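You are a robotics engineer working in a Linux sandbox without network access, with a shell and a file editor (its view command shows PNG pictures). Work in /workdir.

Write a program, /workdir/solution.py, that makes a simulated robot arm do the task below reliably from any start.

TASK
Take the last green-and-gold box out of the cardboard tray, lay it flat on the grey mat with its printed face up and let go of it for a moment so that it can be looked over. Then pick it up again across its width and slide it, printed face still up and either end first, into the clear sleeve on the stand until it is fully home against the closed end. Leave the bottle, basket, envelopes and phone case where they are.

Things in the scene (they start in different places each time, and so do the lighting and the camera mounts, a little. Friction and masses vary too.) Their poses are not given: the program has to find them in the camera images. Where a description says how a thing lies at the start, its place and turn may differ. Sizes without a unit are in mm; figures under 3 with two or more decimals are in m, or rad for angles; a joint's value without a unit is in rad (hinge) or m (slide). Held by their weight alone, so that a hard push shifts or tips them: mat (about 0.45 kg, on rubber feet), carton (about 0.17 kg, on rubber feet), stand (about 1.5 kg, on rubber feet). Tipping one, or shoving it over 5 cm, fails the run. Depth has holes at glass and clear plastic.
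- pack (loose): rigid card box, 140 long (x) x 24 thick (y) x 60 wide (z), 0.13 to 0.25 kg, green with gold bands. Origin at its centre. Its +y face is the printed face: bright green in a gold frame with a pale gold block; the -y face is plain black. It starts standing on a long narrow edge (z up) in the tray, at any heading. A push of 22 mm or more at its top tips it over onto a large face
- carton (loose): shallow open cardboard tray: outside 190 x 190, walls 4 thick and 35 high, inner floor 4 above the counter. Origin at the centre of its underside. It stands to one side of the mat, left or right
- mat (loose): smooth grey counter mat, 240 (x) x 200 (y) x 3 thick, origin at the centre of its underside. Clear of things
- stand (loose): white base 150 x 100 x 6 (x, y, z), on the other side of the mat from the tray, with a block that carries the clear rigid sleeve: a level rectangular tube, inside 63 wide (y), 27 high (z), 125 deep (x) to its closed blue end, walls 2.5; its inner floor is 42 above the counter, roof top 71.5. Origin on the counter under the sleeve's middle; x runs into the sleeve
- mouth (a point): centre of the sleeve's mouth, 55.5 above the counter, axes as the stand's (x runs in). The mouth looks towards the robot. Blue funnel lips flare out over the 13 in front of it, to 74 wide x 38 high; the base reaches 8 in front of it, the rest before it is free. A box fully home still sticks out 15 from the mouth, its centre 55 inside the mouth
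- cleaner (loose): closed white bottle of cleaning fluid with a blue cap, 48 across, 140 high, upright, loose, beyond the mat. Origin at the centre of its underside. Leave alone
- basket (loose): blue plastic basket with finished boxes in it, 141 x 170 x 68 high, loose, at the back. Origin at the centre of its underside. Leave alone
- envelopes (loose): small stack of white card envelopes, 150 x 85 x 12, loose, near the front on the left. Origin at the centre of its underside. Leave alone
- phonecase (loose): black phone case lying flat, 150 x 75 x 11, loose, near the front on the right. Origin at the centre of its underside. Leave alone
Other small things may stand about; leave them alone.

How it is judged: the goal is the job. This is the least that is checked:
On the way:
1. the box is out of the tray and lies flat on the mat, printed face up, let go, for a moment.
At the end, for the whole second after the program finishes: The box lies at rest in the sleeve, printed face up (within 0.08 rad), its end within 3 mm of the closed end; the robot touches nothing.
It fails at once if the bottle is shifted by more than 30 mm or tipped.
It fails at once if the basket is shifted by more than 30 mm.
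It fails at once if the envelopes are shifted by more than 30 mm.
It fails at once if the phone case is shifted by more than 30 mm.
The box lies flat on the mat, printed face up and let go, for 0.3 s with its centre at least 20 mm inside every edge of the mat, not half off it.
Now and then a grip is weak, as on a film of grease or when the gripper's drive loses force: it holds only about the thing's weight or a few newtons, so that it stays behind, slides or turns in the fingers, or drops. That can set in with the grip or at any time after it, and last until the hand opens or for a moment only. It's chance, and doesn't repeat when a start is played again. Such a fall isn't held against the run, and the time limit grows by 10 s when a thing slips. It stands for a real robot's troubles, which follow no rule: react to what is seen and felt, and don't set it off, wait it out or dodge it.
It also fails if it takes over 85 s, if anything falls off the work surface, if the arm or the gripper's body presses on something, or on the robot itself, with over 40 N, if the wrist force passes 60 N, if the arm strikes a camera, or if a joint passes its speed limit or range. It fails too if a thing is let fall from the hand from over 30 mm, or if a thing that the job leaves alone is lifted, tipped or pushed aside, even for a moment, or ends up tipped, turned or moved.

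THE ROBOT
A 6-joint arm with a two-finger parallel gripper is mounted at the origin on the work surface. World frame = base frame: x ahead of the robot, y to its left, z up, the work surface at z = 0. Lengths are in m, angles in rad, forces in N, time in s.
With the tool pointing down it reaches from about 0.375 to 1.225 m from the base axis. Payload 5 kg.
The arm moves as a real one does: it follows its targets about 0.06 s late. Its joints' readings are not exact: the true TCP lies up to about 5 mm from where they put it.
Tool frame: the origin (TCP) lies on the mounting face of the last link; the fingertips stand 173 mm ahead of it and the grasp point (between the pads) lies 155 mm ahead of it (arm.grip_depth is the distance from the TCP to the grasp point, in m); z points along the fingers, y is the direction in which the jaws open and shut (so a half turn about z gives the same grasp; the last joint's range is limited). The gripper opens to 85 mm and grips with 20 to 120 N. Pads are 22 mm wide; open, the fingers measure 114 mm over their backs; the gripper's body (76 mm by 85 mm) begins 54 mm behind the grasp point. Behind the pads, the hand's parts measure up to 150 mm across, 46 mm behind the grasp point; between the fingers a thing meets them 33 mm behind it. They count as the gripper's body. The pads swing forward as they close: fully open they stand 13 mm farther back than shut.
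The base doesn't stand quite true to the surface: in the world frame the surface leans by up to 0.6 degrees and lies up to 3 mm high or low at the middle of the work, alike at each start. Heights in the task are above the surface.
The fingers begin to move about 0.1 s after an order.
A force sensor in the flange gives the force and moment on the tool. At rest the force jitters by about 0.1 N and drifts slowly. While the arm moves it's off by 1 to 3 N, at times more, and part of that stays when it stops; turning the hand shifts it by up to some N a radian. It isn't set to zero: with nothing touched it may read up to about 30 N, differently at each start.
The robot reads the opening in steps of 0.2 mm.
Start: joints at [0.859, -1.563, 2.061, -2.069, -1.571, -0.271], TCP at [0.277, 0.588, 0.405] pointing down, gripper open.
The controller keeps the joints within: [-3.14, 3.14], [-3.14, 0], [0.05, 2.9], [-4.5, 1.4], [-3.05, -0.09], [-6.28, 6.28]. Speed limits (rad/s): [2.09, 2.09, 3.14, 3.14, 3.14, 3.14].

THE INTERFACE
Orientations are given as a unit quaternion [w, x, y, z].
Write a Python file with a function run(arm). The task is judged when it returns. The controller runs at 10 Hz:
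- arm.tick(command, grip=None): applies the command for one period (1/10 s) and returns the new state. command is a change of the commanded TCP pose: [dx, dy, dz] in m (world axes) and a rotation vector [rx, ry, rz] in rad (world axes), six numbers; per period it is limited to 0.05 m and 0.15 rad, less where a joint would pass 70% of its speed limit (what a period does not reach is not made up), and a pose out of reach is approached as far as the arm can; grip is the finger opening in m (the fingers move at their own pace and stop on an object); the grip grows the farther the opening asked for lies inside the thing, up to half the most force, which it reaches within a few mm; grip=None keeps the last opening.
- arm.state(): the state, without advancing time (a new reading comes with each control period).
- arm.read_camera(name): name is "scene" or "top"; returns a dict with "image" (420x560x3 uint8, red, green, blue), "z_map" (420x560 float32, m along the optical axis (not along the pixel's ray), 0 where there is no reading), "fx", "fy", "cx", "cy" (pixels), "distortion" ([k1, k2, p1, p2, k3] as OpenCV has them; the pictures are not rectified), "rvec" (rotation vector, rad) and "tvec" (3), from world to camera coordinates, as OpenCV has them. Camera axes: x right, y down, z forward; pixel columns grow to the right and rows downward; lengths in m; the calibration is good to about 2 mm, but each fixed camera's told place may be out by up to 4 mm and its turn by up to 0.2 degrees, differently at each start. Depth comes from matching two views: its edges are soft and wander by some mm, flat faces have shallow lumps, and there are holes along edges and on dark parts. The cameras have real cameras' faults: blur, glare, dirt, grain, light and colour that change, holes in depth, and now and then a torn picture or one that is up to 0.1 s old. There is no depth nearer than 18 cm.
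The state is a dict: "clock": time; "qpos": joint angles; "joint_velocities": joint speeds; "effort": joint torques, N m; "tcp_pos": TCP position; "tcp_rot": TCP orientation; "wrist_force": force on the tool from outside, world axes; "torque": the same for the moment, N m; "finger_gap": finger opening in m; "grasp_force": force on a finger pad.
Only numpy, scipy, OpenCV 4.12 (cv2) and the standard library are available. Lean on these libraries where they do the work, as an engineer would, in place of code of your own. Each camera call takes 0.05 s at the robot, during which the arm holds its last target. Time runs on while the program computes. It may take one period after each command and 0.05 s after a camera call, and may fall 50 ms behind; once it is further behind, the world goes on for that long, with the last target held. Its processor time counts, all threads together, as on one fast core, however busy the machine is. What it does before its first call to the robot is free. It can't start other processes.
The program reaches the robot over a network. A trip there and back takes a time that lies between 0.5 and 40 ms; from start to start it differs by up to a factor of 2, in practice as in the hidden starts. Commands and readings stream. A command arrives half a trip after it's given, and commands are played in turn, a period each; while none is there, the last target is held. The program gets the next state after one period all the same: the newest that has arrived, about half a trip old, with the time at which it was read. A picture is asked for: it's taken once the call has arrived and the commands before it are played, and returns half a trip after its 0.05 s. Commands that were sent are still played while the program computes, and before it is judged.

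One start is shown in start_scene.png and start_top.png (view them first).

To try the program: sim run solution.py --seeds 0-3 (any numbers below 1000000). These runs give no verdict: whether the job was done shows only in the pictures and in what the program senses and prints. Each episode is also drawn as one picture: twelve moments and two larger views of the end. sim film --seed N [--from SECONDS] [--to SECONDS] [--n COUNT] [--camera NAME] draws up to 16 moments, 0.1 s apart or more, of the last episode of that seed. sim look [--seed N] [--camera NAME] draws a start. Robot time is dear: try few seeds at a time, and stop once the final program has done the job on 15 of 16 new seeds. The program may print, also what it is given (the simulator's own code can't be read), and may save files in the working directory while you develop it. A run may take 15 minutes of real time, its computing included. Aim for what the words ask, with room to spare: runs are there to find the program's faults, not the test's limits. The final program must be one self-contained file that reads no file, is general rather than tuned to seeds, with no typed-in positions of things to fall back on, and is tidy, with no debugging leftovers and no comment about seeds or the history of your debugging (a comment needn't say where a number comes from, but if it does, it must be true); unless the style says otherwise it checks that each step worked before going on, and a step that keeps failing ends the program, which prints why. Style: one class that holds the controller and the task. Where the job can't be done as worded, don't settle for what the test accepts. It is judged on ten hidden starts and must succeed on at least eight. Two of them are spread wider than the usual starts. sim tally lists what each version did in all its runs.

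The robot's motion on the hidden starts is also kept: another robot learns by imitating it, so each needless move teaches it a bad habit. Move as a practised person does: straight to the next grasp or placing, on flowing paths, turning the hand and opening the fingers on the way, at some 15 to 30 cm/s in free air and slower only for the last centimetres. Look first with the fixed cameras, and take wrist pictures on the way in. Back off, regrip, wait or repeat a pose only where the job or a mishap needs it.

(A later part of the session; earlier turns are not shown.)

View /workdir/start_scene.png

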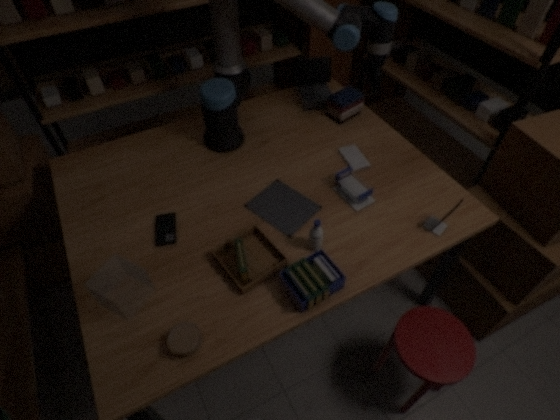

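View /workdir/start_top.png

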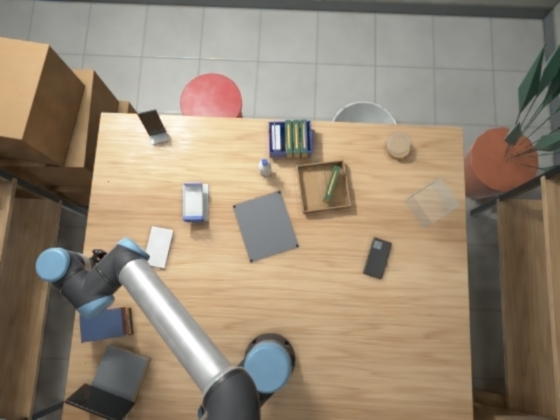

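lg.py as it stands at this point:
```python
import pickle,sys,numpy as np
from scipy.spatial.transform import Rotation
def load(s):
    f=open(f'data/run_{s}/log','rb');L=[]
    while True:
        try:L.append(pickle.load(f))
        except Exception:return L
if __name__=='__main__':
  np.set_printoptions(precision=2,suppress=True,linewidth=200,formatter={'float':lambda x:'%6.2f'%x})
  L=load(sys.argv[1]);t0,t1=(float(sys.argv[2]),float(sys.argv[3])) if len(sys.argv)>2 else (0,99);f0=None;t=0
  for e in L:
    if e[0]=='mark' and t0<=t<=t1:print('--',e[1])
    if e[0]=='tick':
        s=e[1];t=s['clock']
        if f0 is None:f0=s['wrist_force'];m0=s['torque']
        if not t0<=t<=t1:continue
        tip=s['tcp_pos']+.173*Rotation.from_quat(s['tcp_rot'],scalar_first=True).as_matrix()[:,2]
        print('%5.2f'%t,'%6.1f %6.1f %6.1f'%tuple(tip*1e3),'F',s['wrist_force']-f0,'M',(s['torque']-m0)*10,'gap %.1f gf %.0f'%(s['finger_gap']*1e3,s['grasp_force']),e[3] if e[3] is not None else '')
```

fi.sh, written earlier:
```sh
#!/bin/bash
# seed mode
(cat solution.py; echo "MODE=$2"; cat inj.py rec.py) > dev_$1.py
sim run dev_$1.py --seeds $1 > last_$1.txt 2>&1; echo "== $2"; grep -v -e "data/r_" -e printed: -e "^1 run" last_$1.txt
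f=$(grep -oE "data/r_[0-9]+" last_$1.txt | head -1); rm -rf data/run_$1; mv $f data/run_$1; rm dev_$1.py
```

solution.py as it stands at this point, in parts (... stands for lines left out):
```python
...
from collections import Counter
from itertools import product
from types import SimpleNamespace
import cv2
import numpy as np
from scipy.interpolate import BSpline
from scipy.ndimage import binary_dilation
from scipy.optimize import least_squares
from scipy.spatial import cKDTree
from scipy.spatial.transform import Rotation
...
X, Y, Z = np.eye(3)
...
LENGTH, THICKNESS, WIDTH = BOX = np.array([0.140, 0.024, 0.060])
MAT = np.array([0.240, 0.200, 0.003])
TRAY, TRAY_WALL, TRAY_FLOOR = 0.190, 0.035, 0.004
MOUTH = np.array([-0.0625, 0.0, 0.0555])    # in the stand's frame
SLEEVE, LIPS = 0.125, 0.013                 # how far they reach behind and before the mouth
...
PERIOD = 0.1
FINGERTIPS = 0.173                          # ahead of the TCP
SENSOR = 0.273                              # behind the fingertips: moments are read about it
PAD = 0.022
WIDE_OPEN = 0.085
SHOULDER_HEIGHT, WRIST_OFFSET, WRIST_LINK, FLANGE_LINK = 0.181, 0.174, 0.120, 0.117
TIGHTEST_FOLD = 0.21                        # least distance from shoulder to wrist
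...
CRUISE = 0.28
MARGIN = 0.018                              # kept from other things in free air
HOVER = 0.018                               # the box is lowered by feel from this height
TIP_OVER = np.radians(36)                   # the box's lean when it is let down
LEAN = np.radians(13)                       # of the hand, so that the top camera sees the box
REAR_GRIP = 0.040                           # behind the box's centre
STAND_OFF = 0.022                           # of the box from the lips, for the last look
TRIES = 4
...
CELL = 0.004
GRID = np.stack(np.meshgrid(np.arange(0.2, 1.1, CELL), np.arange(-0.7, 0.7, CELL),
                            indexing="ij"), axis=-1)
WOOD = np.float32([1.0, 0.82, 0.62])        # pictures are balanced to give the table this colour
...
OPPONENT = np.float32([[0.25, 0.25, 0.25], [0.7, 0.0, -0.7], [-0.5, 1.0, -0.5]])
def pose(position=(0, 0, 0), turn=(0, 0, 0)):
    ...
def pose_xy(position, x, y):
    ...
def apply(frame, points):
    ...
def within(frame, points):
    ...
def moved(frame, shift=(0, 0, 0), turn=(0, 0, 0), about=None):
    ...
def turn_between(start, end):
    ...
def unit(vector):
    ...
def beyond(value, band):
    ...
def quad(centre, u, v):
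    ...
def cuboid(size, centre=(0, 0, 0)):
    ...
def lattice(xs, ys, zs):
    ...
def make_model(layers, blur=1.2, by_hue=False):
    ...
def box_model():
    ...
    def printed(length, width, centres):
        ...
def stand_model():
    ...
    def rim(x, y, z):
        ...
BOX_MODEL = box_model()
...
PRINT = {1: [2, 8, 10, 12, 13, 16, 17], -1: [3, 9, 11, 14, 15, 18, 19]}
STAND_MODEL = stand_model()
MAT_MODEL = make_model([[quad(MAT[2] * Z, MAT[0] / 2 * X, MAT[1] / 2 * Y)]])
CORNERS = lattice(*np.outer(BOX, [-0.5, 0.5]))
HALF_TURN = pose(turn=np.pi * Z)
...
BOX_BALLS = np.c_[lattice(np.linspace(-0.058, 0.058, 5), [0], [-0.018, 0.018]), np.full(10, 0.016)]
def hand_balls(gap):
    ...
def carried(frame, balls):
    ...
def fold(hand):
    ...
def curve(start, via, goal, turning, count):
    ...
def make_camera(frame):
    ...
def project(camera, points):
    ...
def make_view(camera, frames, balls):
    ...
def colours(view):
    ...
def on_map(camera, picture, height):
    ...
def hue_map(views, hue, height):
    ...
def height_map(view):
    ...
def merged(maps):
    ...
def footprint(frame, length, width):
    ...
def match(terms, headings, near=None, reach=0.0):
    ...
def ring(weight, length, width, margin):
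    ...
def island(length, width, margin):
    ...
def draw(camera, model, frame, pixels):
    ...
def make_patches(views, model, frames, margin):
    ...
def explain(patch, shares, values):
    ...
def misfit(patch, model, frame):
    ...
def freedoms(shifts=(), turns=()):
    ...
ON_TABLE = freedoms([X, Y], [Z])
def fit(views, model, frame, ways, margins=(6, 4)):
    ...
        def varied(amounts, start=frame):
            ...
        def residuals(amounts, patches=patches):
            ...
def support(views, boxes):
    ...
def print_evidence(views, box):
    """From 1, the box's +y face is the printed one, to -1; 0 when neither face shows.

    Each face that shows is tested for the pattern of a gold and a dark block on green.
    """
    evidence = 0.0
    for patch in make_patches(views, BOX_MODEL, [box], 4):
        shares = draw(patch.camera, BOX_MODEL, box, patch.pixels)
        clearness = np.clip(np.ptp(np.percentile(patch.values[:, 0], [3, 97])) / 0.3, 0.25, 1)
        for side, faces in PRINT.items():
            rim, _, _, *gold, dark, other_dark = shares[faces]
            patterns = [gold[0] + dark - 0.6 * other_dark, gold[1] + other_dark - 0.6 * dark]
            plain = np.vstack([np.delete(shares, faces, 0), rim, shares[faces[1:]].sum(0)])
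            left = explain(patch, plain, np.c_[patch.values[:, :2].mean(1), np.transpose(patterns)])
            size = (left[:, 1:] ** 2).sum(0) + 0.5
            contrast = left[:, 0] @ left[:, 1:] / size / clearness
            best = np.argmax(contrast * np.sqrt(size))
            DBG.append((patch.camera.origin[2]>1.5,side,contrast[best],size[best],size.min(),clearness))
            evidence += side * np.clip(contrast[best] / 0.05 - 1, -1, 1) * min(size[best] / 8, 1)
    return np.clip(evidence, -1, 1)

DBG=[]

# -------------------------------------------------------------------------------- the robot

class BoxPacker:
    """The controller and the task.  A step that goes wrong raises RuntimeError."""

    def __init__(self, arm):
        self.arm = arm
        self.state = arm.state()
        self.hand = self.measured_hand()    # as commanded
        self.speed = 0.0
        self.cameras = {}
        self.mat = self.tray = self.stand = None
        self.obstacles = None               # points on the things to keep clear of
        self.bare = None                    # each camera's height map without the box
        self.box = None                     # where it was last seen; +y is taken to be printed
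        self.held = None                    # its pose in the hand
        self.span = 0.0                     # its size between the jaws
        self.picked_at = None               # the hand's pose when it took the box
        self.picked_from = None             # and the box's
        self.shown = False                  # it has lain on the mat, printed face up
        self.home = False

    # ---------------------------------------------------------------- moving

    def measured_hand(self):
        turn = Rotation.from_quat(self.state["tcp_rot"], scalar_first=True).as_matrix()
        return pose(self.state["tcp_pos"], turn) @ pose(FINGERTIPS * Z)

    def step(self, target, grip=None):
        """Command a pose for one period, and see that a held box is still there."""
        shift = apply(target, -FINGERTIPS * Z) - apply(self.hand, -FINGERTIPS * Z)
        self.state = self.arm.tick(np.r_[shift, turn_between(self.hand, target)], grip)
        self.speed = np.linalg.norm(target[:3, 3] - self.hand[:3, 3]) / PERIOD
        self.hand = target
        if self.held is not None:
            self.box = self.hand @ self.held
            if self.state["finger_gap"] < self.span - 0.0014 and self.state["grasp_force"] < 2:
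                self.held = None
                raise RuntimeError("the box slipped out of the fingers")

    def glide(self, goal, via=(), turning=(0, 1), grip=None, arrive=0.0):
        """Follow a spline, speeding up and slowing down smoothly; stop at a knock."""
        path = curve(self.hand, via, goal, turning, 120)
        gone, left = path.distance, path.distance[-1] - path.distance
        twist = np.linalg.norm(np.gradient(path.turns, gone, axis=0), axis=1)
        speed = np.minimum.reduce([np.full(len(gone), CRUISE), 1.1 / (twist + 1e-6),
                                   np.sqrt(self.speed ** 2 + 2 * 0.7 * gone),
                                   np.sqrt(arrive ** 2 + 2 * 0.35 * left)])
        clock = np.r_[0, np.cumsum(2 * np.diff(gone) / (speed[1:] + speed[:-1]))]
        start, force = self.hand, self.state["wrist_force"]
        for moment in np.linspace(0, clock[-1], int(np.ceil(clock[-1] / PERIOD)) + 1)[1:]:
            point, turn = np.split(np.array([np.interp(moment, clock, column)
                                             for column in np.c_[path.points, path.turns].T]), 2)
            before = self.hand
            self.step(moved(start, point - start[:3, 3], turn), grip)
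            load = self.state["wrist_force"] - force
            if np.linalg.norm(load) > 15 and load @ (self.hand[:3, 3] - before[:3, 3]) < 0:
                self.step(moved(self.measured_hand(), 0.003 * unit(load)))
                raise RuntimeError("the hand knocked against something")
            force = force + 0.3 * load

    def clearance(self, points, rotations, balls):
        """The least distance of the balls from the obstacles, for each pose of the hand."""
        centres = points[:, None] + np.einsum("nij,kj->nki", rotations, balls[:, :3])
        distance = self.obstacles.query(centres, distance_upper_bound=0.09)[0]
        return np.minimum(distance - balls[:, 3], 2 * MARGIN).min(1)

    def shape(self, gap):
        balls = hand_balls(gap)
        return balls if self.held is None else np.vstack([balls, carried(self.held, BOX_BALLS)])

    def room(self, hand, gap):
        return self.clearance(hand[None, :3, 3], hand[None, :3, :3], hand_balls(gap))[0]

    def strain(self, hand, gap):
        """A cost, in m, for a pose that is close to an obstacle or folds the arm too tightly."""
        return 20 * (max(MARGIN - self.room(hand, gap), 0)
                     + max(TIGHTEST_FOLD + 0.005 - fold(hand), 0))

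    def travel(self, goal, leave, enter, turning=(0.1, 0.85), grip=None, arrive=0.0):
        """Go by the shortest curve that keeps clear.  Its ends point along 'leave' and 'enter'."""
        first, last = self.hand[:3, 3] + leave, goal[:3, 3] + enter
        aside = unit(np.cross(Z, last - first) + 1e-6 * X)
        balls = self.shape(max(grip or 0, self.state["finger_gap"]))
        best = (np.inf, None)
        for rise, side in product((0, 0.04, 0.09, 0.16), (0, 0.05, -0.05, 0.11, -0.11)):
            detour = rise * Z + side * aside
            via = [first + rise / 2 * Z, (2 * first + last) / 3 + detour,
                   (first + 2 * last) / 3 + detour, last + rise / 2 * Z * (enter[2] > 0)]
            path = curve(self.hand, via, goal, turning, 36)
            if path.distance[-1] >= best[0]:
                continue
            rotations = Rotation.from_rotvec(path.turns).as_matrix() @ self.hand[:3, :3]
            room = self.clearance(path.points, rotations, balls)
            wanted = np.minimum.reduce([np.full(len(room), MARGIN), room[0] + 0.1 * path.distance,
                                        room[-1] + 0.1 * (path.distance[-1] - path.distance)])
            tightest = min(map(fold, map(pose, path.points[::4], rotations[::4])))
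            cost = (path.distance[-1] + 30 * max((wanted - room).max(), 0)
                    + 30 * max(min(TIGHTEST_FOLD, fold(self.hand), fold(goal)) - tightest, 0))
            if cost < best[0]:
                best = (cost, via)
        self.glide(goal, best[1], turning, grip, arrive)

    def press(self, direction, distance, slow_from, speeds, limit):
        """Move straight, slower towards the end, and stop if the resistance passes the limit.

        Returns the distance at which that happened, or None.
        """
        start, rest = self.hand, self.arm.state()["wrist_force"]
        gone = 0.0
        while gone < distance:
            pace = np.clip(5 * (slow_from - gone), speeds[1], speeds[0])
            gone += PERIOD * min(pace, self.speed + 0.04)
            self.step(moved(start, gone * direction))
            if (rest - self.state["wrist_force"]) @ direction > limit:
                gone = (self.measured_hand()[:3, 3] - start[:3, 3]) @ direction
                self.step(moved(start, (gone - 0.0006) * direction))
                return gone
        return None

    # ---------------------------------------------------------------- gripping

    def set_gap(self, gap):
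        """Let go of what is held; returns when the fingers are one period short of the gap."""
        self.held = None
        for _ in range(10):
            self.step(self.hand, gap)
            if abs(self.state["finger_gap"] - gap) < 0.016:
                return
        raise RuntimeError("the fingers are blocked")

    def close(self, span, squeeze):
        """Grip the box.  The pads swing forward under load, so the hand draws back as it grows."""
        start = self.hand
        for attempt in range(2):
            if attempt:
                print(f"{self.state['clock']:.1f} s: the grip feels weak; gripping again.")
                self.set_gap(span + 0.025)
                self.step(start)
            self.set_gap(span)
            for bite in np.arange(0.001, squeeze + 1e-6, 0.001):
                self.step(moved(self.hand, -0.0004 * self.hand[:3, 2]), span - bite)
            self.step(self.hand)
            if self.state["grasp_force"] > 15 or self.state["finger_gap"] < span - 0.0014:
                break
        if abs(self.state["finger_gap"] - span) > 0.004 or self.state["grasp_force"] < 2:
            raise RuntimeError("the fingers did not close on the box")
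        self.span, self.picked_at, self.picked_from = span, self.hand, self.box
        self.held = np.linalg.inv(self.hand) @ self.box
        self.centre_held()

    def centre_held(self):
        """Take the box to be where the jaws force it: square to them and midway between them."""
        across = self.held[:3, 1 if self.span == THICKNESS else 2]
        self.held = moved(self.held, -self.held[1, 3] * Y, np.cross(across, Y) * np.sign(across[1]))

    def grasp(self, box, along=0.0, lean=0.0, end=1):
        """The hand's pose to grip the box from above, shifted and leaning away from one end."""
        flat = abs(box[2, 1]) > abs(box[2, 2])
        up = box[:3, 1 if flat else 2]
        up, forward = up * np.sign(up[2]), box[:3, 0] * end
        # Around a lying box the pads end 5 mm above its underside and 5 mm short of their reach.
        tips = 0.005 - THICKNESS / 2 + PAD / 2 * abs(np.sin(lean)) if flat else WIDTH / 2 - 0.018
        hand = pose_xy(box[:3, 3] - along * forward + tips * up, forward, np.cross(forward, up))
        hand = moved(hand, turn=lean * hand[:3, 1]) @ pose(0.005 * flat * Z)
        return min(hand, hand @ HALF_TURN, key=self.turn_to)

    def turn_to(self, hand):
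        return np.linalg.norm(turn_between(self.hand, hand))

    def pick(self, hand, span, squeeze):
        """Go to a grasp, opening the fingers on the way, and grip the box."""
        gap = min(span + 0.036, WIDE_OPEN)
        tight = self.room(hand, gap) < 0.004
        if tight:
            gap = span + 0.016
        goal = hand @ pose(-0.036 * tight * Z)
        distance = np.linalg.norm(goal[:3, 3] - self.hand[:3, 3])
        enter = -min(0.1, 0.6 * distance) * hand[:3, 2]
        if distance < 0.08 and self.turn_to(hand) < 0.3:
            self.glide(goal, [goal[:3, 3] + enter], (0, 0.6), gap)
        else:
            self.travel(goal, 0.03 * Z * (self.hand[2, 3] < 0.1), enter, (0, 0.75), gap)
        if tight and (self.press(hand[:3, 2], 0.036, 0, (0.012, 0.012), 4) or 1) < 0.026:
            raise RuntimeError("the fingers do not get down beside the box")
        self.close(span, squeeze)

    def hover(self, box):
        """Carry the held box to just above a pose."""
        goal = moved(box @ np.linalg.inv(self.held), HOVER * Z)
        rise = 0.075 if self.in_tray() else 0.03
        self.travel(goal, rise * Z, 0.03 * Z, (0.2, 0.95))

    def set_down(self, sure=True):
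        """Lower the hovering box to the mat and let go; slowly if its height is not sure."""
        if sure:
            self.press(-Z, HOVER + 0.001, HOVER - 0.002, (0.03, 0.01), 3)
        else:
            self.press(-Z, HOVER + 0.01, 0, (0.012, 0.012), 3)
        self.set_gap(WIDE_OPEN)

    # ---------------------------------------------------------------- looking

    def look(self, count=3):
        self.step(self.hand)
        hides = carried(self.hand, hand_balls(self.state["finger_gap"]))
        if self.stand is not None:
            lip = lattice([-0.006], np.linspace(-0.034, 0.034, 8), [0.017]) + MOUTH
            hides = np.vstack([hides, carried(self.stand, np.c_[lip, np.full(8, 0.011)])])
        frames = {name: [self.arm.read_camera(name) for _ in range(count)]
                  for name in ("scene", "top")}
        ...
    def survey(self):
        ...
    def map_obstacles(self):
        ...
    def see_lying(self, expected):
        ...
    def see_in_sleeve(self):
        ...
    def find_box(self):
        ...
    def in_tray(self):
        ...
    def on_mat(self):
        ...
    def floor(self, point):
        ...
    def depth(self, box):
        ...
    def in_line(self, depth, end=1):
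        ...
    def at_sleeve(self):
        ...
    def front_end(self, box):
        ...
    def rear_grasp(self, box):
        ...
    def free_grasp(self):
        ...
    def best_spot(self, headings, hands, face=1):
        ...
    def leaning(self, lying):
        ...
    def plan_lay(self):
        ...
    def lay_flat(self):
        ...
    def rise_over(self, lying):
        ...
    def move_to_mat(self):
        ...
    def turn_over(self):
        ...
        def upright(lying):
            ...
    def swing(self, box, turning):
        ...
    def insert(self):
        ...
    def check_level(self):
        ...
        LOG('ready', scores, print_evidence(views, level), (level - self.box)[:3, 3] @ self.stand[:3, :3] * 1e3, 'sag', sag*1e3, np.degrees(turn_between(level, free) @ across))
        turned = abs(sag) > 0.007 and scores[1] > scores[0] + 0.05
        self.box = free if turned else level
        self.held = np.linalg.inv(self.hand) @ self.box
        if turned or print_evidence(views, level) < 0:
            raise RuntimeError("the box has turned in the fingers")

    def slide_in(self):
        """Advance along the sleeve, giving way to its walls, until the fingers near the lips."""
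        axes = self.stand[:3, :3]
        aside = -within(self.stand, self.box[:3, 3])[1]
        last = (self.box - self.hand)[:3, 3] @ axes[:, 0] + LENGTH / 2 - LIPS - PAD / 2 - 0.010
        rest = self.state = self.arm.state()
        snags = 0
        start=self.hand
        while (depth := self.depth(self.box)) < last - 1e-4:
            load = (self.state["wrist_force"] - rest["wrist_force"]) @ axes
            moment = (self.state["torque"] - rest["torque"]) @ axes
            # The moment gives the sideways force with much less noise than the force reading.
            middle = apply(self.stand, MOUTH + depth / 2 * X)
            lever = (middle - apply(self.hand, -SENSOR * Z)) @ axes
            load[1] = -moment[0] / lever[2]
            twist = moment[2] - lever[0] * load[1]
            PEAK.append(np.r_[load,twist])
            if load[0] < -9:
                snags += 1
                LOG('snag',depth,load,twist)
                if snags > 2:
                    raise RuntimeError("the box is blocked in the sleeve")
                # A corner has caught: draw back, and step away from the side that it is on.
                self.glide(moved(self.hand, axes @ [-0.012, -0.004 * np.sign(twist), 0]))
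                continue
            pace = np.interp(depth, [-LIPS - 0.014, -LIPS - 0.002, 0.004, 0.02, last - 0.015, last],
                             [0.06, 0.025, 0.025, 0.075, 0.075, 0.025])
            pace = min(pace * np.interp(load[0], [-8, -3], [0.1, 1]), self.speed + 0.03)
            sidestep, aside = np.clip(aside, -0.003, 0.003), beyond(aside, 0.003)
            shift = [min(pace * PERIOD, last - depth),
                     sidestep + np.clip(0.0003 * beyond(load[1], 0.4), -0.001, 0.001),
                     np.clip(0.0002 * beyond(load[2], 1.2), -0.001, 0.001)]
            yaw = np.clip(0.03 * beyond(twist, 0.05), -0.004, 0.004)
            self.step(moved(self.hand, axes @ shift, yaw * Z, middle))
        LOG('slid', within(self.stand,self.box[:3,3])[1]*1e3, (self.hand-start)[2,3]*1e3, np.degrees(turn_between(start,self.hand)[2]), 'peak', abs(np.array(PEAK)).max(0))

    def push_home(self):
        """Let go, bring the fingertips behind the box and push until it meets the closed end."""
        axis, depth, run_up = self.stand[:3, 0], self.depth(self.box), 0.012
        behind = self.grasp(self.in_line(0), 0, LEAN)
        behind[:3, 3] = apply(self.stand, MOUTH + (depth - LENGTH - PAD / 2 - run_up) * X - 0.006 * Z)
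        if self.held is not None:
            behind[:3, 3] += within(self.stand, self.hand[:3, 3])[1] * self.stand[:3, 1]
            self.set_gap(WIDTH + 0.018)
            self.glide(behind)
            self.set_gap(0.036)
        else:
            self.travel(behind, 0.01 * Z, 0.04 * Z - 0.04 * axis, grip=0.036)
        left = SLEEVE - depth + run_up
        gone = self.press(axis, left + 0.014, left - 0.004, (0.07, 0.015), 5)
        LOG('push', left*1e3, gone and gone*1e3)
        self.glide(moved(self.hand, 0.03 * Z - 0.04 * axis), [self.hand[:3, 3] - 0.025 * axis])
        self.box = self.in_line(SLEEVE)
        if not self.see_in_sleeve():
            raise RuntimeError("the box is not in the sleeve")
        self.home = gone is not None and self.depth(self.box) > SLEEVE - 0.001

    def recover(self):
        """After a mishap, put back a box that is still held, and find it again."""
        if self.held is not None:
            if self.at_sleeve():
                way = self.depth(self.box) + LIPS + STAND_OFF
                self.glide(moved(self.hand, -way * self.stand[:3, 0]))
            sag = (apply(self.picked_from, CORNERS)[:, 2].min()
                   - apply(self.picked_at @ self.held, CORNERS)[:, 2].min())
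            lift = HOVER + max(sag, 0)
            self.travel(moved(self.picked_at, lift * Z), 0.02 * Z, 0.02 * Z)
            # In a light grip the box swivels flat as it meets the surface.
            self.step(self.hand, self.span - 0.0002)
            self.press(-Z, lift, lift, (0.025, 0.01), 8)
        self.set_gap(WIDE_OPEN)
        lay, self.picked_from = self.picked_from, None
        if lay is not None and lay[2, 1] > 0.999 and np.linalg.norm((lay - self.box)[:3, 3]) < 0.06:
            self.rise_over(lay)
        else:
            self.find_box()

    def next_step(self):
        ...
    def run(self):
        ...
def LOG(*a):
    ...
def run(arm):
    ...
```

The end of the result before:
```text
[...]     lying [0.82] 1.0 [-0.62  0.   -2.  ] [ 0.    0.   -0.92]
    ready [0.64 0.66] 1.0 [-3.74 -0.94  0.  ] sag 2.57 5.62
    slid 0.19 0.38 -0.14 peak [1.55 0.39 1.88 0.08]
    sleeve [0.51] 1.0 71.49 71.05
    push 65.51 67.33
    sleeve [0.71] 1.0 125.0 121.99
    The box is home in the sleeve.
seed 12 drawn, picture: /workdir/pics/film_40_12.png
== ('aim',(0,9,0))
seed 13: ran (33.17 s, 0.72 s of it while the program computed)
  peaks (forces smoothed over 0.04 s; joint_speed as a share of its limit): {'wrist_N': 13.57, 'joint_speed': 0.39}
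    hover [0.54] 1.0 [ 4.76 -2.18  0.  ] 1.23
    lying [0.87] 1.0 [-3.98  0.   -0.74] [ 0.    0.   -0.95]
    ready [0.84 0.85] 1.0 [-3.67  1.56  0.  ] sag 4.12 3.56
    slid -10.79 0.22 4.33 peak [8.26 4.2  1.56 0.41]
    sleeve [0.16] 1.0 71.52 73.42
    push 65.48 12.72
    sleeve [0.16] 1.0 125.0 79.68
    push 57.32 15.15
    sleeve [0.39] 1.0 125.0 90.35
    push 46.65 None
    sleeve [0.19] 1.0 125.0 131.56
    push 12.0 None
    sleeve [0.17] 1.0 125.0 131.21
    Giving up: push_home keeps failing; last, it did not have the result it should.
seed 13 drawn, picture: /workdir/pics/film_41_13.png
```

```bash
cd /workdir; python3 lg.py 10 16.9 18; python3 lg.py 13 14.3 23.5
```

View /workdir/pics/film_41_13.png

```text
16.97  464.3   47.6   10.9 F [  0.91   1.05  -1.69] M [ -0.12   4.23  -6.81] gap 58.6 gf 65 
17.07  464.3   47.6    9.7 F [  0.57   2.30  -2.24] M [ -0.02   4.10  -7.11] gap 58.6 gf 65 
17.17  464.3   47.6    8.5 F [  0.05   1.71  -1.33] M [  0.06   4.03  -6.91] gap 58.6 gf 65 
17.27  464.3   47.6    7.3 F [  0.46   2.26  -1.72] M [  0.13   4.09  -6.85] gap 58.6 gf 65 
17.37  464.3   47.6    6.1 F [  0.78   1.99  -1.67] M [  0.13   4.10  -6.92] gap 58.6 gf 65 
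17.47  464.3   47.6    4.9 F [  1.46   0.97  -2.44] M [  0.51   4.03  -6.90] gap 58.6 gf 65 
17.57  464.5   47.5    4.1 F [-32.24   9.25  69.06] M [ 17.82  97.60  -7.76] gap 58.6 gf 73 
14.36  465.8 -112.2   47.5 F [  4.36  -2.94  -2.24] M [  1.35   3.39  11.00] gap 58.6 gf 65 
14.46  469.9 -113.0   47.5 F [ -3.68  -3.16  -0.84] M [  3.19  23.17  12.19] gap 58.6 gf 65 
14.56  471.9 -113.4   47.2 F [ -2.18  -0.00  -1.48] M [  8.54  18.77  14.90] gap 58.6 gf 65 
14.66  472.8 -114.0   47.1 F [ -3.66  -0.66  -1.44] M [  8.58  20.02  14.78] gap 58.6 gf 65 
14.76  473.8 -114.5   47.1 F [ -3.45  -1.47  -0.30] M [  8.01  19.10  14.49] gap 58.6 gf 65 
14.86  474.4 -114.9   47.1 F [ -4.26  -1.42  -0.45] M [  6.88  19.34  13.82] gap 58.6 gf 65 
14.96  475.1 -115.3   47.2 F [ -3.49  -0.64  -0.53] M [  7.08  19.26  14.22] gap 58.6 gf 65 
15.06  475.5 -115.7   47.2 F [ -4.44  -0.73  -0.64] M [  7.67  19.53  14.75] gap 58.6 gf 65 
15.16  476.1 -116.2   47.2 F [ -3.84   0.17  -0.24] M [  7.44  19.34  14.73] gap 58.6 gf 65 
15.26  476.4 -116.6   47.2 F [ -3.16  -0.05  -0.96] M [  6.69  19.72  14.52] gap 58.6 gf 65 
15.36  476.9 -117.0   47.2 F [ -3.87  -0.17  -0.49] M [  7.71  19.60  15.03] gap 58.6 gf 65 
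15.46  477.5 -117.5   47.2 F [ -3.01  -0.46  -0.72] M [  7.84  19.48  15.25] gap 58.6 gf 65 
15.56  478.1 -117.9   47.3 F [ -4.32  -0.96  -1.05] M [  7.72  19.83  14.81] gap 58.6 gf 65 
15.66  478.8 -118.4   47.3 F [ -3.34  -1.14  -0.95] M [  7.29  19.32  14.64] gap 58.6 gf 65 
15.76  479.3 -118.8   47.3 F [ -3.12  -0.54  -1.46] M [  7.31  19.91  14.98] gap 58.6 gf 65 
15.86  480.1 -119.2   47.3 F [ -2.94   0.33  -0.82] M [  8.01  19.52  15.61] gap 58.6 gf 65 
15.96  480.9 -119.7   47.3 F [ -3.69  -0.02  -1.45] M [  7.89  19.61  15.61] gap 58.6 gf 65 
16.06  481.6 -120.1   47.3 F [ -3.07  -0.78  -1.20] M [  7.62  19.56  14.77] gap 58.6 gf 65 
16.16  482.3 -120.5   47.3 F [ -2.82  -1.68  -1.05] M [  7.44  19.65  15.16] gap 58.6 gf 65 
16.26  483.2 -121.0   47.3 F [ -3.80  -0.89  -1.27] M [  7.22  19.86  14.91] gap 58.6 gf 65 
16.36  484.4 -122.0   47.6 F [ -0.07  -5.75  -2.30] M [ -6.50  13.17   6.46] gap 58.6 gf 65 
16.46  485.5 -122.9   47.6 F [  0.14  -4.73  -1.85] M [ -6.29  13.72   6.82] gap 58.6 gf 65 
16.56  487.6 -124.8   47.6 F [ -0.04  -5.87  -1.38] M [ -6.69  13.31   6.38] gap 58.6 gf 65 
16.66  489.9 -126.7   47.6 F [ -0.11  -5.22  -0.87] M [ -6.74  13.74   6.19] gap 58.6 gf 65 
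16.76  492.8 -128.7   47.6 F [ -0.26  -6.29  -1.53] M [ -6.85  14.17   6.44] gap 58.6 gf 65 
16.86  496.6 -130.9   47.5 F [ -3.64  -1.25  -1.36] M [  5.61  22.45  14.68] gap 58.6 gf 65 
16.96  500.8 -132.9   47.8 F [  4.52  -3.56  -1.95] M [  0.50   2.62  10.74] gap 58.6 gf 65 
17.06  503.7 -133.7   47.7 F [  2.68  -2.74  -2.30] M [  0.69   4.77  10.36] gap 58.6 gf 65 
17.16  509.2 -135.0   47.7 F [  1.46  -4.35  -2.32] M [ -4.61   7.11   7.71] gap 58.6 gf 65 
17.26  515.9 -136.6   47.4 F [ -5.15  -1.81  -0.56] M [  2.26  24.04   7.92] gap 58.6 gf 65 
17.36  521.3 -138.5   47.5 F [ -0.93  -1.95  -1.67] M [  3.89  16.44  10.05] gap 58.6 gf 65 
17.46  522.9 -138.8   47.2 F [ -4.84  -2.50  -1.00] M [  2.62  22.49   8.13] gap 58.6 gf 65 
17.56  525.7 -139.6   47.3 F [ -2.07  -3.19  -1.46] M [  3.25  18.70   8.74] gap 58.6 gf 65 
17.66  527.6 -140.0   47.2 F [ -4.00  -1.88  -1.68] M [  2.82  21.65   7.74] gap 58.6 gf 65 
17.76  530.8 -140.7   47.3 F [ -1.80  -3.20  -1.97] M [  3.80  18.52   8.79] gap 58.6 gf 65 
17.86  533.6 -141.1   47.2 F [ -4.06  -2.67  -1.21] M [  2.70  20.47   7.70] gap 58.6 gf 65 
17.96  537.6 -141.9   47.3 F [ -1.92  -2.58  -1.20] M [  4.29  16.69   8.63] gap 58.6 gf 65 
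18.06  540.4 -142.2   47.3 F [ -1.95  -1.91  -0.48] M [  4.50  17.62   8.56] gap 58.6 gf 65 
18.16  544.5 -142.8   47.3 F [ -0.61  -2.68  -2.25] M [  5.22  15.64   8.76] gap 58.6 gf 65 
18.26  548.1 -143.2   47.4 F [ -0.17  -1.75  -3.05] M [  6.13  14.96   9.39] gap 58.6 gf 65 
18.36  551.4 -143.6   47.4 F [  0.32  -0.05  -2.57] M [  7.94  12.35  10.58] gap 58.6 gf 65 
-- see_in_sleeve
-- look
18.46  552.8 -143.6   47.4 F [  0.85  -0.53  -2.41] M [  7.74  10.59  10.92] gap 58.6 gf 65 
-- push_home
18.94  552.9 -143.6   47.4 F [  1.44  -1.02  -2.21] M [  8.29   8.98  11.39] gap 58.6 gf 65 0.078
19.04  553.2 -143.9   47.8 F [  3.51  -4.05   0.05] M [  0.74   1.18  10.81] gap 69.0 gf 0 0.078
19.14  552.3 -143.9   48.0 F [  3.95  -3.21   0.24] M [  0.51   0.67  10.75] gap 77.9 gf 0 
19.24  547.0 -142.8   48.2 F [  4.08  -3.57   1.16] M [  0.50   0.14  10.66] gap 78.1 gf 0 
19.34  535.6 -140.5   48.5 F [  3.96  -2.37   1.34] M [  0.51   0.78  10.91] gap 78.1 gf 0 
19.44  521.7 -137.5   48.8 F [  3.51  -3.22   0.47] M [  1.23   1.70  10.93] gap 78.1 gf 0 
19.54  510.6 -135.1   49.1 F [  1.85  -3.06   0.10] M [  1.12   1.94  11.07] gap 78.1 gf 0 
19.64  503.0 -133.5   49.3 F [  3.55  -2.93   0.13] M [  1.15   1.98  10.92] gap 78.1 gf 0 
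19.74  498.8 -132.7   49.5 F [  2.31  -2.84   0.58] M [  1.18   1.90  11.02] gap 78.1 gf 0 
19.84  497.5 -132.5   49.5 F [  2.65  -3.39   0.76] M [  1.16   1.60  10.73] gap 78.1 gf 0 0.036
19.94  497.5 -132.5   49.5 F [  3.43  -3.42   0.97] M [  0.91   1.03  10.67] gap 67.6 gf 0 0.036
20.04  497.5 -132.5   49.5 F [  2.96  -3.44   0.77] M [  0.99   1.04  10.55] gap 53.1 gf 0 0.036
20.14  497.5 -132.5   49.5 F [  3.34  -3.62   0.56] M [  0.98   1.01  10.63] gap 37.7 gf 0 0.036
-- press
20.24  498.7 -132.7   49.4 F [  2.47  -2.99   0.39] M [  1.08   1.83  10.65] gap 36.1 gf 0 
20.34  503.3 -133.6   49.4 F [  2.66  -2.73   0.54] M [  0.93   1.72  10.76] gap 36.1 gf 0 
20.44  510.0 -135.0   49.4 F [ -1.64  -1.21   4.05] M [  8.71  13.80  13.31] gap 36.1 gf 3 
20.54  513.0 -135.7   49.5 F [  4.42  -3.17   0.54] M [  1.29   0.46  11.06] gap 36.1 gf 0 
20.64  507.4 -134.6   49.7 F [  4.53  -3.84   0.42] M [  0.95   0.90  10.76] gap 36.1 gf 0 
20.74  498.6 -132.8   51.6 F [  4.53  -4.87   0.39] M [  0.95   0.84  10.56] gap 36.1 gf 0 
20.84  488.1 -130.5   56.8 F [  3.18  -2.72  -0.31] M [  1.26   1.67  10.90] gap 36.1 gf 0 
20.94  480.2 -128.9   64.1 F [  4.03  -2.44   0.50] M [  1.09   1.71  10.75] gap 36.1 gf 0 
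21.04  475.2 -127.9   70.8 F [  3.54  -3.87  -0.18] M [  0.98   1.66  10.62] gap 36.1 gf 0 
21.14  472.2 -127.3   75.8 F [  3.41  -2.84   0.17] M [  1.09   1.37  10.80] gap 36.1 gf 0 
21.24  470.7 -127.0   78.7 F [  3.27  -2.33  -0.05] M [  0.93   1.48  10.77] gap 36.1 gf 0 
-- see_in_sleeve
-- look
21.34  470.3 -126.9   79.6 F [  3.89  -2.69   0.83] M [  0.91   1.31  10.91] gap 36.1 gf 0 
-- push_home
21.82  470.1 -126.8   80.4 F [  4.21  -2.89  -0.03] M [  0.90   1.41  10.97] gap 36.1 gf 0 0.036
21.92  469.6 -125.6   84.6 F [  3.33  -3.32  -1.01] M [  0.41   1.42  10.83] gap 36.1 gf 0 0.036
22.02  472.0 -123.1   86.2 F [  2.43  -3.25   2.53] M [  1.39   2.18  10.83] gap 36.1 gf 0 0.036
22.12  481.2 -123.4   76.3 F [  3.79  -4.16  -0.50] M [  1.08   1.66  10.81] gap 36.1 gf 0 0.036
22.22  490.6 -125.0   66.1 F [  4.80  -3.74   0.19] M [  0.78   1.17  10.76] gap 36.1 gf 0 0.036
22.32  497.9 -126.5   58.5 F [  4.54  -3.76   0.67] M [  0.86   1.02  10.79] gap 36.1 gf 0 0.036
22.42  502.7 -127.4   53.5 F [  3.05  -2.94   0.50] M [  0.84   1.06  10.94] gap 36.1 gf 0 0.036
22.52  505.4 -127.9   50.8 F [  2.65  -2.84   1.17] M [  0.90   1.01  10.87] gap 36.1 gf 0 0.036
-- press
22.62  508.5 -128.5   49.4 F [  1.38  -3.36  -0.29] M [  1.12   2.21  10.76] gap 36.1 gf 0 
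22.72  515.0 -129.9   49.4 F [  2.28  -1.38   0.72] M [  4.26   5.76  11.67] gap 36.1 gf 1 
22.82  521.6 -131.1   49.3 F [ -7.99   4.30  11.88] M [ 19.86  24.55  16.71] gap 36.1 gf 6 
22.92  524.9 -132.1   49.7 F [  4.76  -3.60   0.65] M [  0.10  -1.16  10.61] gap 36.1 gf 0 
23.02  518.9 -130.8   49.7 F [  3.26  -2.48  -0.95] M [  0.88   1.10  10.90] gap 36.1 gf 0 
23.12  510.1 -129.0   51.6 F [  4.97  -2.35  -0.37] M [  0.88   0.94  10.55] gap 36.1 gf 0 
23.22  499.5 -126.7   56.9 F [  3.05  -3.08  -1.63] M [  1.22   2.12  11.13] gap 36.1 gf 0 
23.32  491.7 -125.1   64.2 F [  2.70  -4.27  -0.45] M [  1.33   1.78  10.65] gap 36.1 gf 0 
23.42  486.7 -124.1   70.9 F [  2.92  -4.35  -0.48] M [  1.11   1.65  10.67] gap 36.1 gf 0
```

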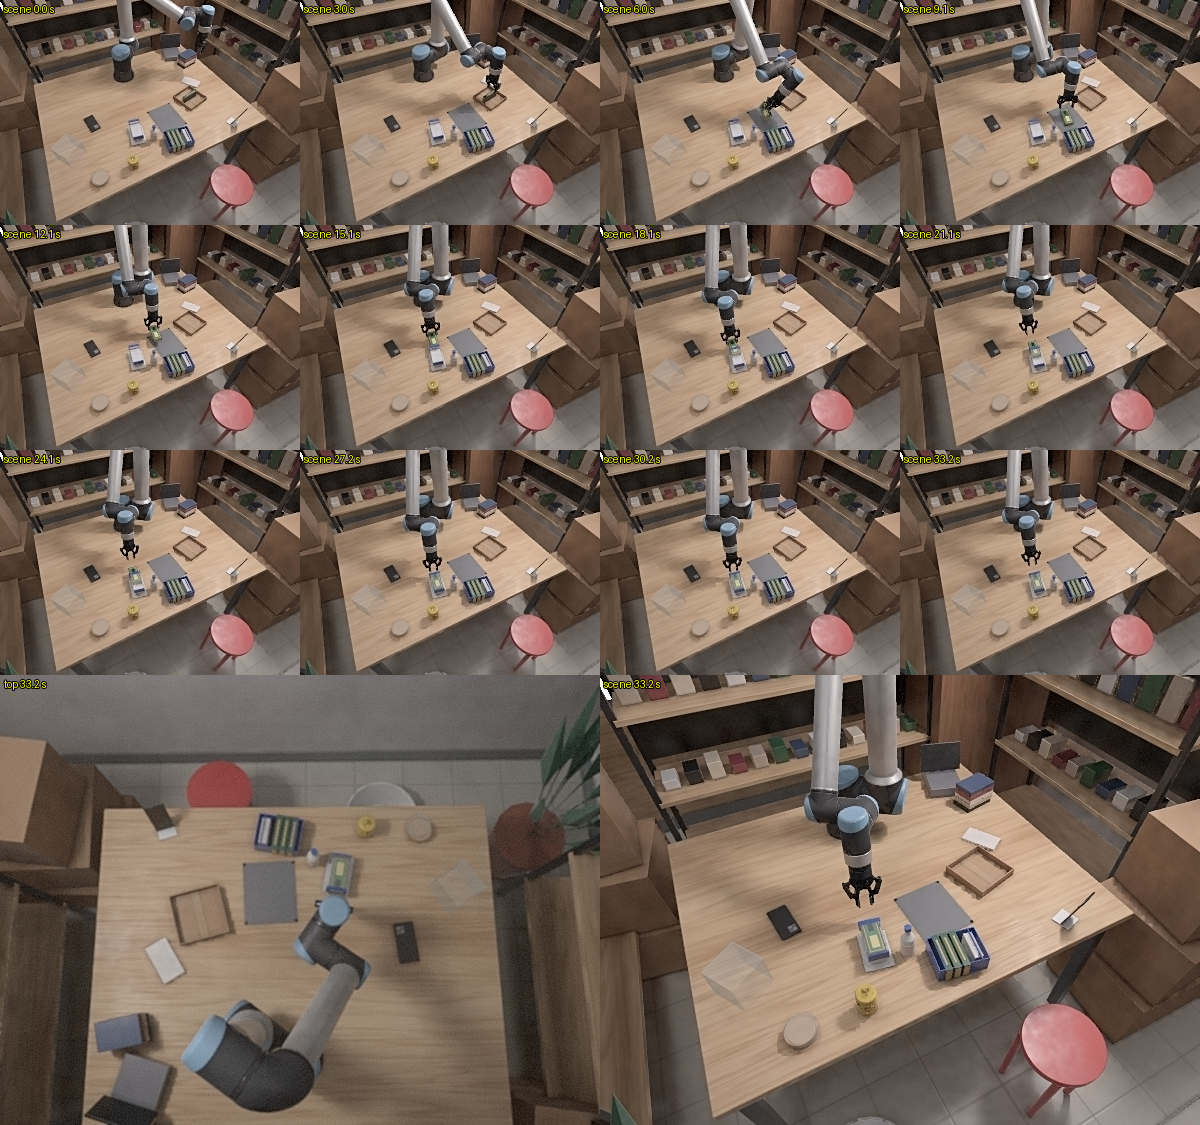

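```bash
cd /workdir; python3 - <<'E'
exec(open('ed.py').read())
between('    def set_down','    # ---------------------------------------------------------------- looking','''    def set_down(self, sure=True):
        """Lower the hovering box to the mat and let go; slowly if its height is not sure.

        The arm is stiff, so the grip is eased: the pads give way before the force grows large.
        """
        eased = self.span - 0.0005
        if sure:
            self.press(-Z, HOVER + 0.001, HOVER - 0.002, (0.03, 0.01), 3, eased)
        else:
            self.press(-Z, HOVER + 0.01, 0, (0.01, 0.01), 3, eased)
        self.set_gap(WIDE_OPEN)

''')
rep("def press(self, direction, distance, slow_from, speeds, limit):","def press(self, direction, distance, slow_from, speeds, limit, grip=None):")
rep("self.step(moved(start, gone * direction))","self.step(moved(start, gone * direction), grip)")
rep('''            self.step(self.hand, self.span - 0.0002)
            self.press(-Z, lift, lift, (0.025, 0.01), 8)''','''            self.press(-Z, lift, lift, (0.025, 0.01), 8, self.span - 0.0002)''')
rep("(0.012, 0.012), 4) or 1)","(0.007, 0.007), 4) or 1)")
between('    def slide_in','    def push_home','''    def slide_in(self):
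        """Advance along the sleeve, giving way to its walls, until the fingers near the lips."""
        axes = self.stand[:3, :3]
        aside = -within(self.stand, self.box[:3, 3])[1]
        last = (self.box - self.hand)[:3, 3] @ axes[:, 0] + LENGTH / 2 - LIPS - PAD / 2 - 0.011
        rest = self.state = self.arm.state()
        stalled = snags = 0
        start=self.hand
        while (depth := self.depth(self.box)) < last - 1e-4:
            force = (self.state["wrist_force"] - rest["wrist_force"]) @ axes
            moment = (self.state["torque"] - rest["torque"]) @ axes
            # The moment gives the level forces with much less noise than the force reading.
            middle = apply(self.stand, MOUTH + depth / 2 * X)
            lever = (middle - apply(self.hand, -SENSOR * Z)) @ axes
            drag = -(force[0] + (moment[1] + lever[0] * force[2]) / lever[2]) / 2
            side = -moment[0] / lever[2]
            twist = moment[2] - lever[0] * side
            PEAK.append([drag,side,force[2],twist])
            stalled = stalled + 1 if drag > STALL else 0
            if stalled > 4:
                snags += 1
                LOG('snag',depth,drag,side,twist)
                if snags > 3 or depth > 0.02:
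                    raise RuntimeError("the box is blocked in the sleeve")
                # Caught on the lips: draw back, and step away from the side that the twist shows.
                nudge = -np.sign(twist) * Y if abs(twist) > 0.07 else -snags * (-1) ** snags * Z
                self.glide(moved(self.hand, axes @ (0.004 * nudge - 0.012 * X)))
                stalled = 0
                continue
            pace = np.interp(depth, [-LIPS - 0.016, -LIPS - 0.004, 0.004, 0.02, last - 0.015, last],
                             [0.06, 0.025, 0.025, 0.075, 0.075, 0.025])
            pace = min(pace * np.interp(drag, [STALL / 2, STALL], [1, 0]), self.speed + 0.03)
            sidestep, aside = np.clip(aside, -0.004, 0.004), beyond(aside, 0.004)
            shift = [min(pace * PERIOD, last - depth),
                     sidestep + np.clip(0.0003 * beyond(side, 0.4), -0.001, 0.001),
                     np.clip(0.0002 * beyond(force[2], 1.2), -0.001, 0.001)]
            yaw = np.clip(0.03 * beyond(twist, 0.05), -0.004, 0.004) * (depth > 0.012)
            self.step(moved(self.hand, axes @ shift, yaw * Z, middle))
        LOG('slid', within(self.stand,self.box[:3,3])[1]*1e3, (self.hand-start)[2,3]*1e3, np.degrees(turn_between(start,self.hand)[2]), 'peak', abs(np.array(PEAK)).max(0))

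''')
rep("TRIES = 4\n","STALL = 4.5                                 # N along the sleeve; the stand slides at about 7\nTRIES = 4\n")
rep("self.press(axis, left + 0.014, left - 0.004, (0.07, 0.015), 5)","self.press(axis, left + 0.02, left - 0.003, (0.07, 0.018), STALL + 0.5)")
rep("self.home = gone is not None and self.depth(self.box) > SLEEVE - 0.001","self.home = self.depth(self.box) > SLEEVE - 0.001 and (gone is None or gone > left - 0.012)")
save()
E
./fi.sh 10 "('weak',1,6,2,3)"; ./fi.sh 13 "('aim',(0,9,0))";  ./fi.sh 14 "('weak',1,4,2,3)"; ./fi.sh 15 "('weak',2,9,2,3)"; ./fi.sh 16 "('aim',(0,0,-6))"
```

```text
== ('weak',1,6,2,3)
seed 10: ran (30.47 s, 1.64 s of it while the program computed)
  peaks (forces smoothed over 0.04 s; joint_speed as a share of its limit): {'wrist_N': 44.65, 'joint_speed': 0.35}
    6.9 s, lay_flat: the box slipped out of the fingers.
    search [0.8  0.81 0.81 0.74 0.81 0.03 0.25 0.12 0.51 0.81]
    found [ 539.74 -272.52   16.  ] [0. 1. 0.] 1.0
    lying [0.58] 1.0 [ 1.79  0.   -2.18] [ 0.    0.   -2.85]
    ready [0.56 0.6 ] 1.0 [1.29 1.16 0.  ] sag 7.11 6.08
    slid 0.78 0.0 -0.12 peak [0.98 2.39 0.97 0.12]
    sleeve [0.66] 0.24 75.52 76.88
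    push 61.48 57.67
    sleeve [0.64] 1.0 125.0 121.63
    The box is home in the sleeve.
seed 10 drawn, picture: /workdir/pics/film_42_10.png
== ('aim',(0,9,0))
seed 13: ran (22.02 s, 0.52 s of it while the program computed)
  peaks (forces smoothed over 0.04 s; joint_speed as a share of its limit): {'wrist_N': 12.82, 'joint_speed': 0.39}
    hover [0.57] 1.0 [ 3.27 -1.84  0.  ] -0.19
    lying [0.87] 1.0 [-3.5   0.   -5.37] [ 0.    0.   -0.61]
    ready [0.84 0.85] 1.0 [-3.24  0.6   0.  ] sag 4.04 3.38
    slid -5.49 -0.1 0.06 peak [3.14 4.17 1.6  0.2 ]
    sleeve [0.73] 1.0 70.99 71.08
    push 66.01 64.27
    sleeve [0.67] 1.0 125.0 121.71
    The box is home in the sleeve.
seed 13 drawn, picture: /workdir/pics/film_43_13.png
== ('weak',1,4,2,3)
seed 14: ran (29.87 s, 1.54 s of it while the program computed)
  peaks (forces smoothed over 0.04 s; joint_speed as a share of its limit): {'wrist_N': 14.05, 'joint_speed': 0.45}
    4.9 s, lay_flat: the box slipped out of the fingers.
    search [0.24 0.64 0.27 0.65 0.3  0.72 0.75 0.75 0.45 0.65]
    found [556.59 295.34  34.  ] [0. 0. 1.] 0.75
    hover [0.48] 1.0 [-1.91  2.39  0.  ] -0.94
    lying [0.74] 1.0 [ 0.28  0.   -0.79] [ 0.    0.   -0.51]
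    ready [0.79 0.8 ] 1.0 [-0.1   1.89  0.  ] sag -2.08 -0.74
    slid -0.0 -0.05 0.0 peak [1.07 0.26 1.43 0.04]
    sleeve [0.49] 1.0 74.13 72.81
    push 62.87 67.26
    sleeve [0.68] 1.0 125.0 123.2
    The box is home in the sleeve.
seed 14 drawn, picture: /workdir/pics/film_44_14.png
== ('weak',2,9,2,3)
seed 15: ran (28.49 s, 1.61 s of it while the program computed)
  peaks (forces smoothed over 0.04 s; joint_speed as a share of its limit): {'wrist_N': 9.15, 'joint_speed': 0.51}
    hover [-0.26] 1.0 [-1.06  1.45  0.  ] -3.42
    lying [0.77] 1.0 [-1.02  0.   -3.02] [ 0.    0.   -0.08]
    12.6 s, insert: the box slipped out of the fingers.
    search [ 0.8   0.8   0.8   0.81  0.8   0.12  0.07  0.4   0.77  0.2  -0.24]
    found [ 507.55 -135.83   12.  ] [0. 1. 0.] 1.0
    ready [0.71 0.72] 1.0 [ 0.26 -0.42  0.  ] sag -2.11 -2.6
    slid 0.0 0.0 0.0 peak [0.71 0.18 1.07 0.06]
    sleeve [0.34] 1.0 74.49 72.41
    push 62.51 65.66
    sleeve [0.61] 1.0 125.0 123.22
    The box is home in the sleeve.
seed 15 drawn, picture: /workdir/pics/film_45_15.png
== ('aim',(0,0,-6))
seed 16: ran (22.27 s, 0.69 s of it while the program computed)
  peaks (forces smoothed over 0.04 s; joint_speed as a share of its limit): {'wrist_N': 13.37, 'joint_speed': 0.44}
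    hover [0.63] 1.0 [ 6.11 -4.58  0.  ] -2.81
    lying [0.78] 1.0 [-5.81  0.   -3.68] [ 0.    0.   -0.93]
    ready [0.76 0.77] 1.0 [-0.38 -1.78  0.  ] sag 1.72 3.44
    slid -0.04 4.08 0.0 peak [2.96 0.52 4.07 0.08]
    sleeve [0.74] 1.0 73.85 73.46
    push 63.15 67.5
    sleeve [0.68] 1.0 125.0 122.07
    The box is home in the sleeve.
seed 16 drawn, picture: /workdir/pics/film_46_16.png
```

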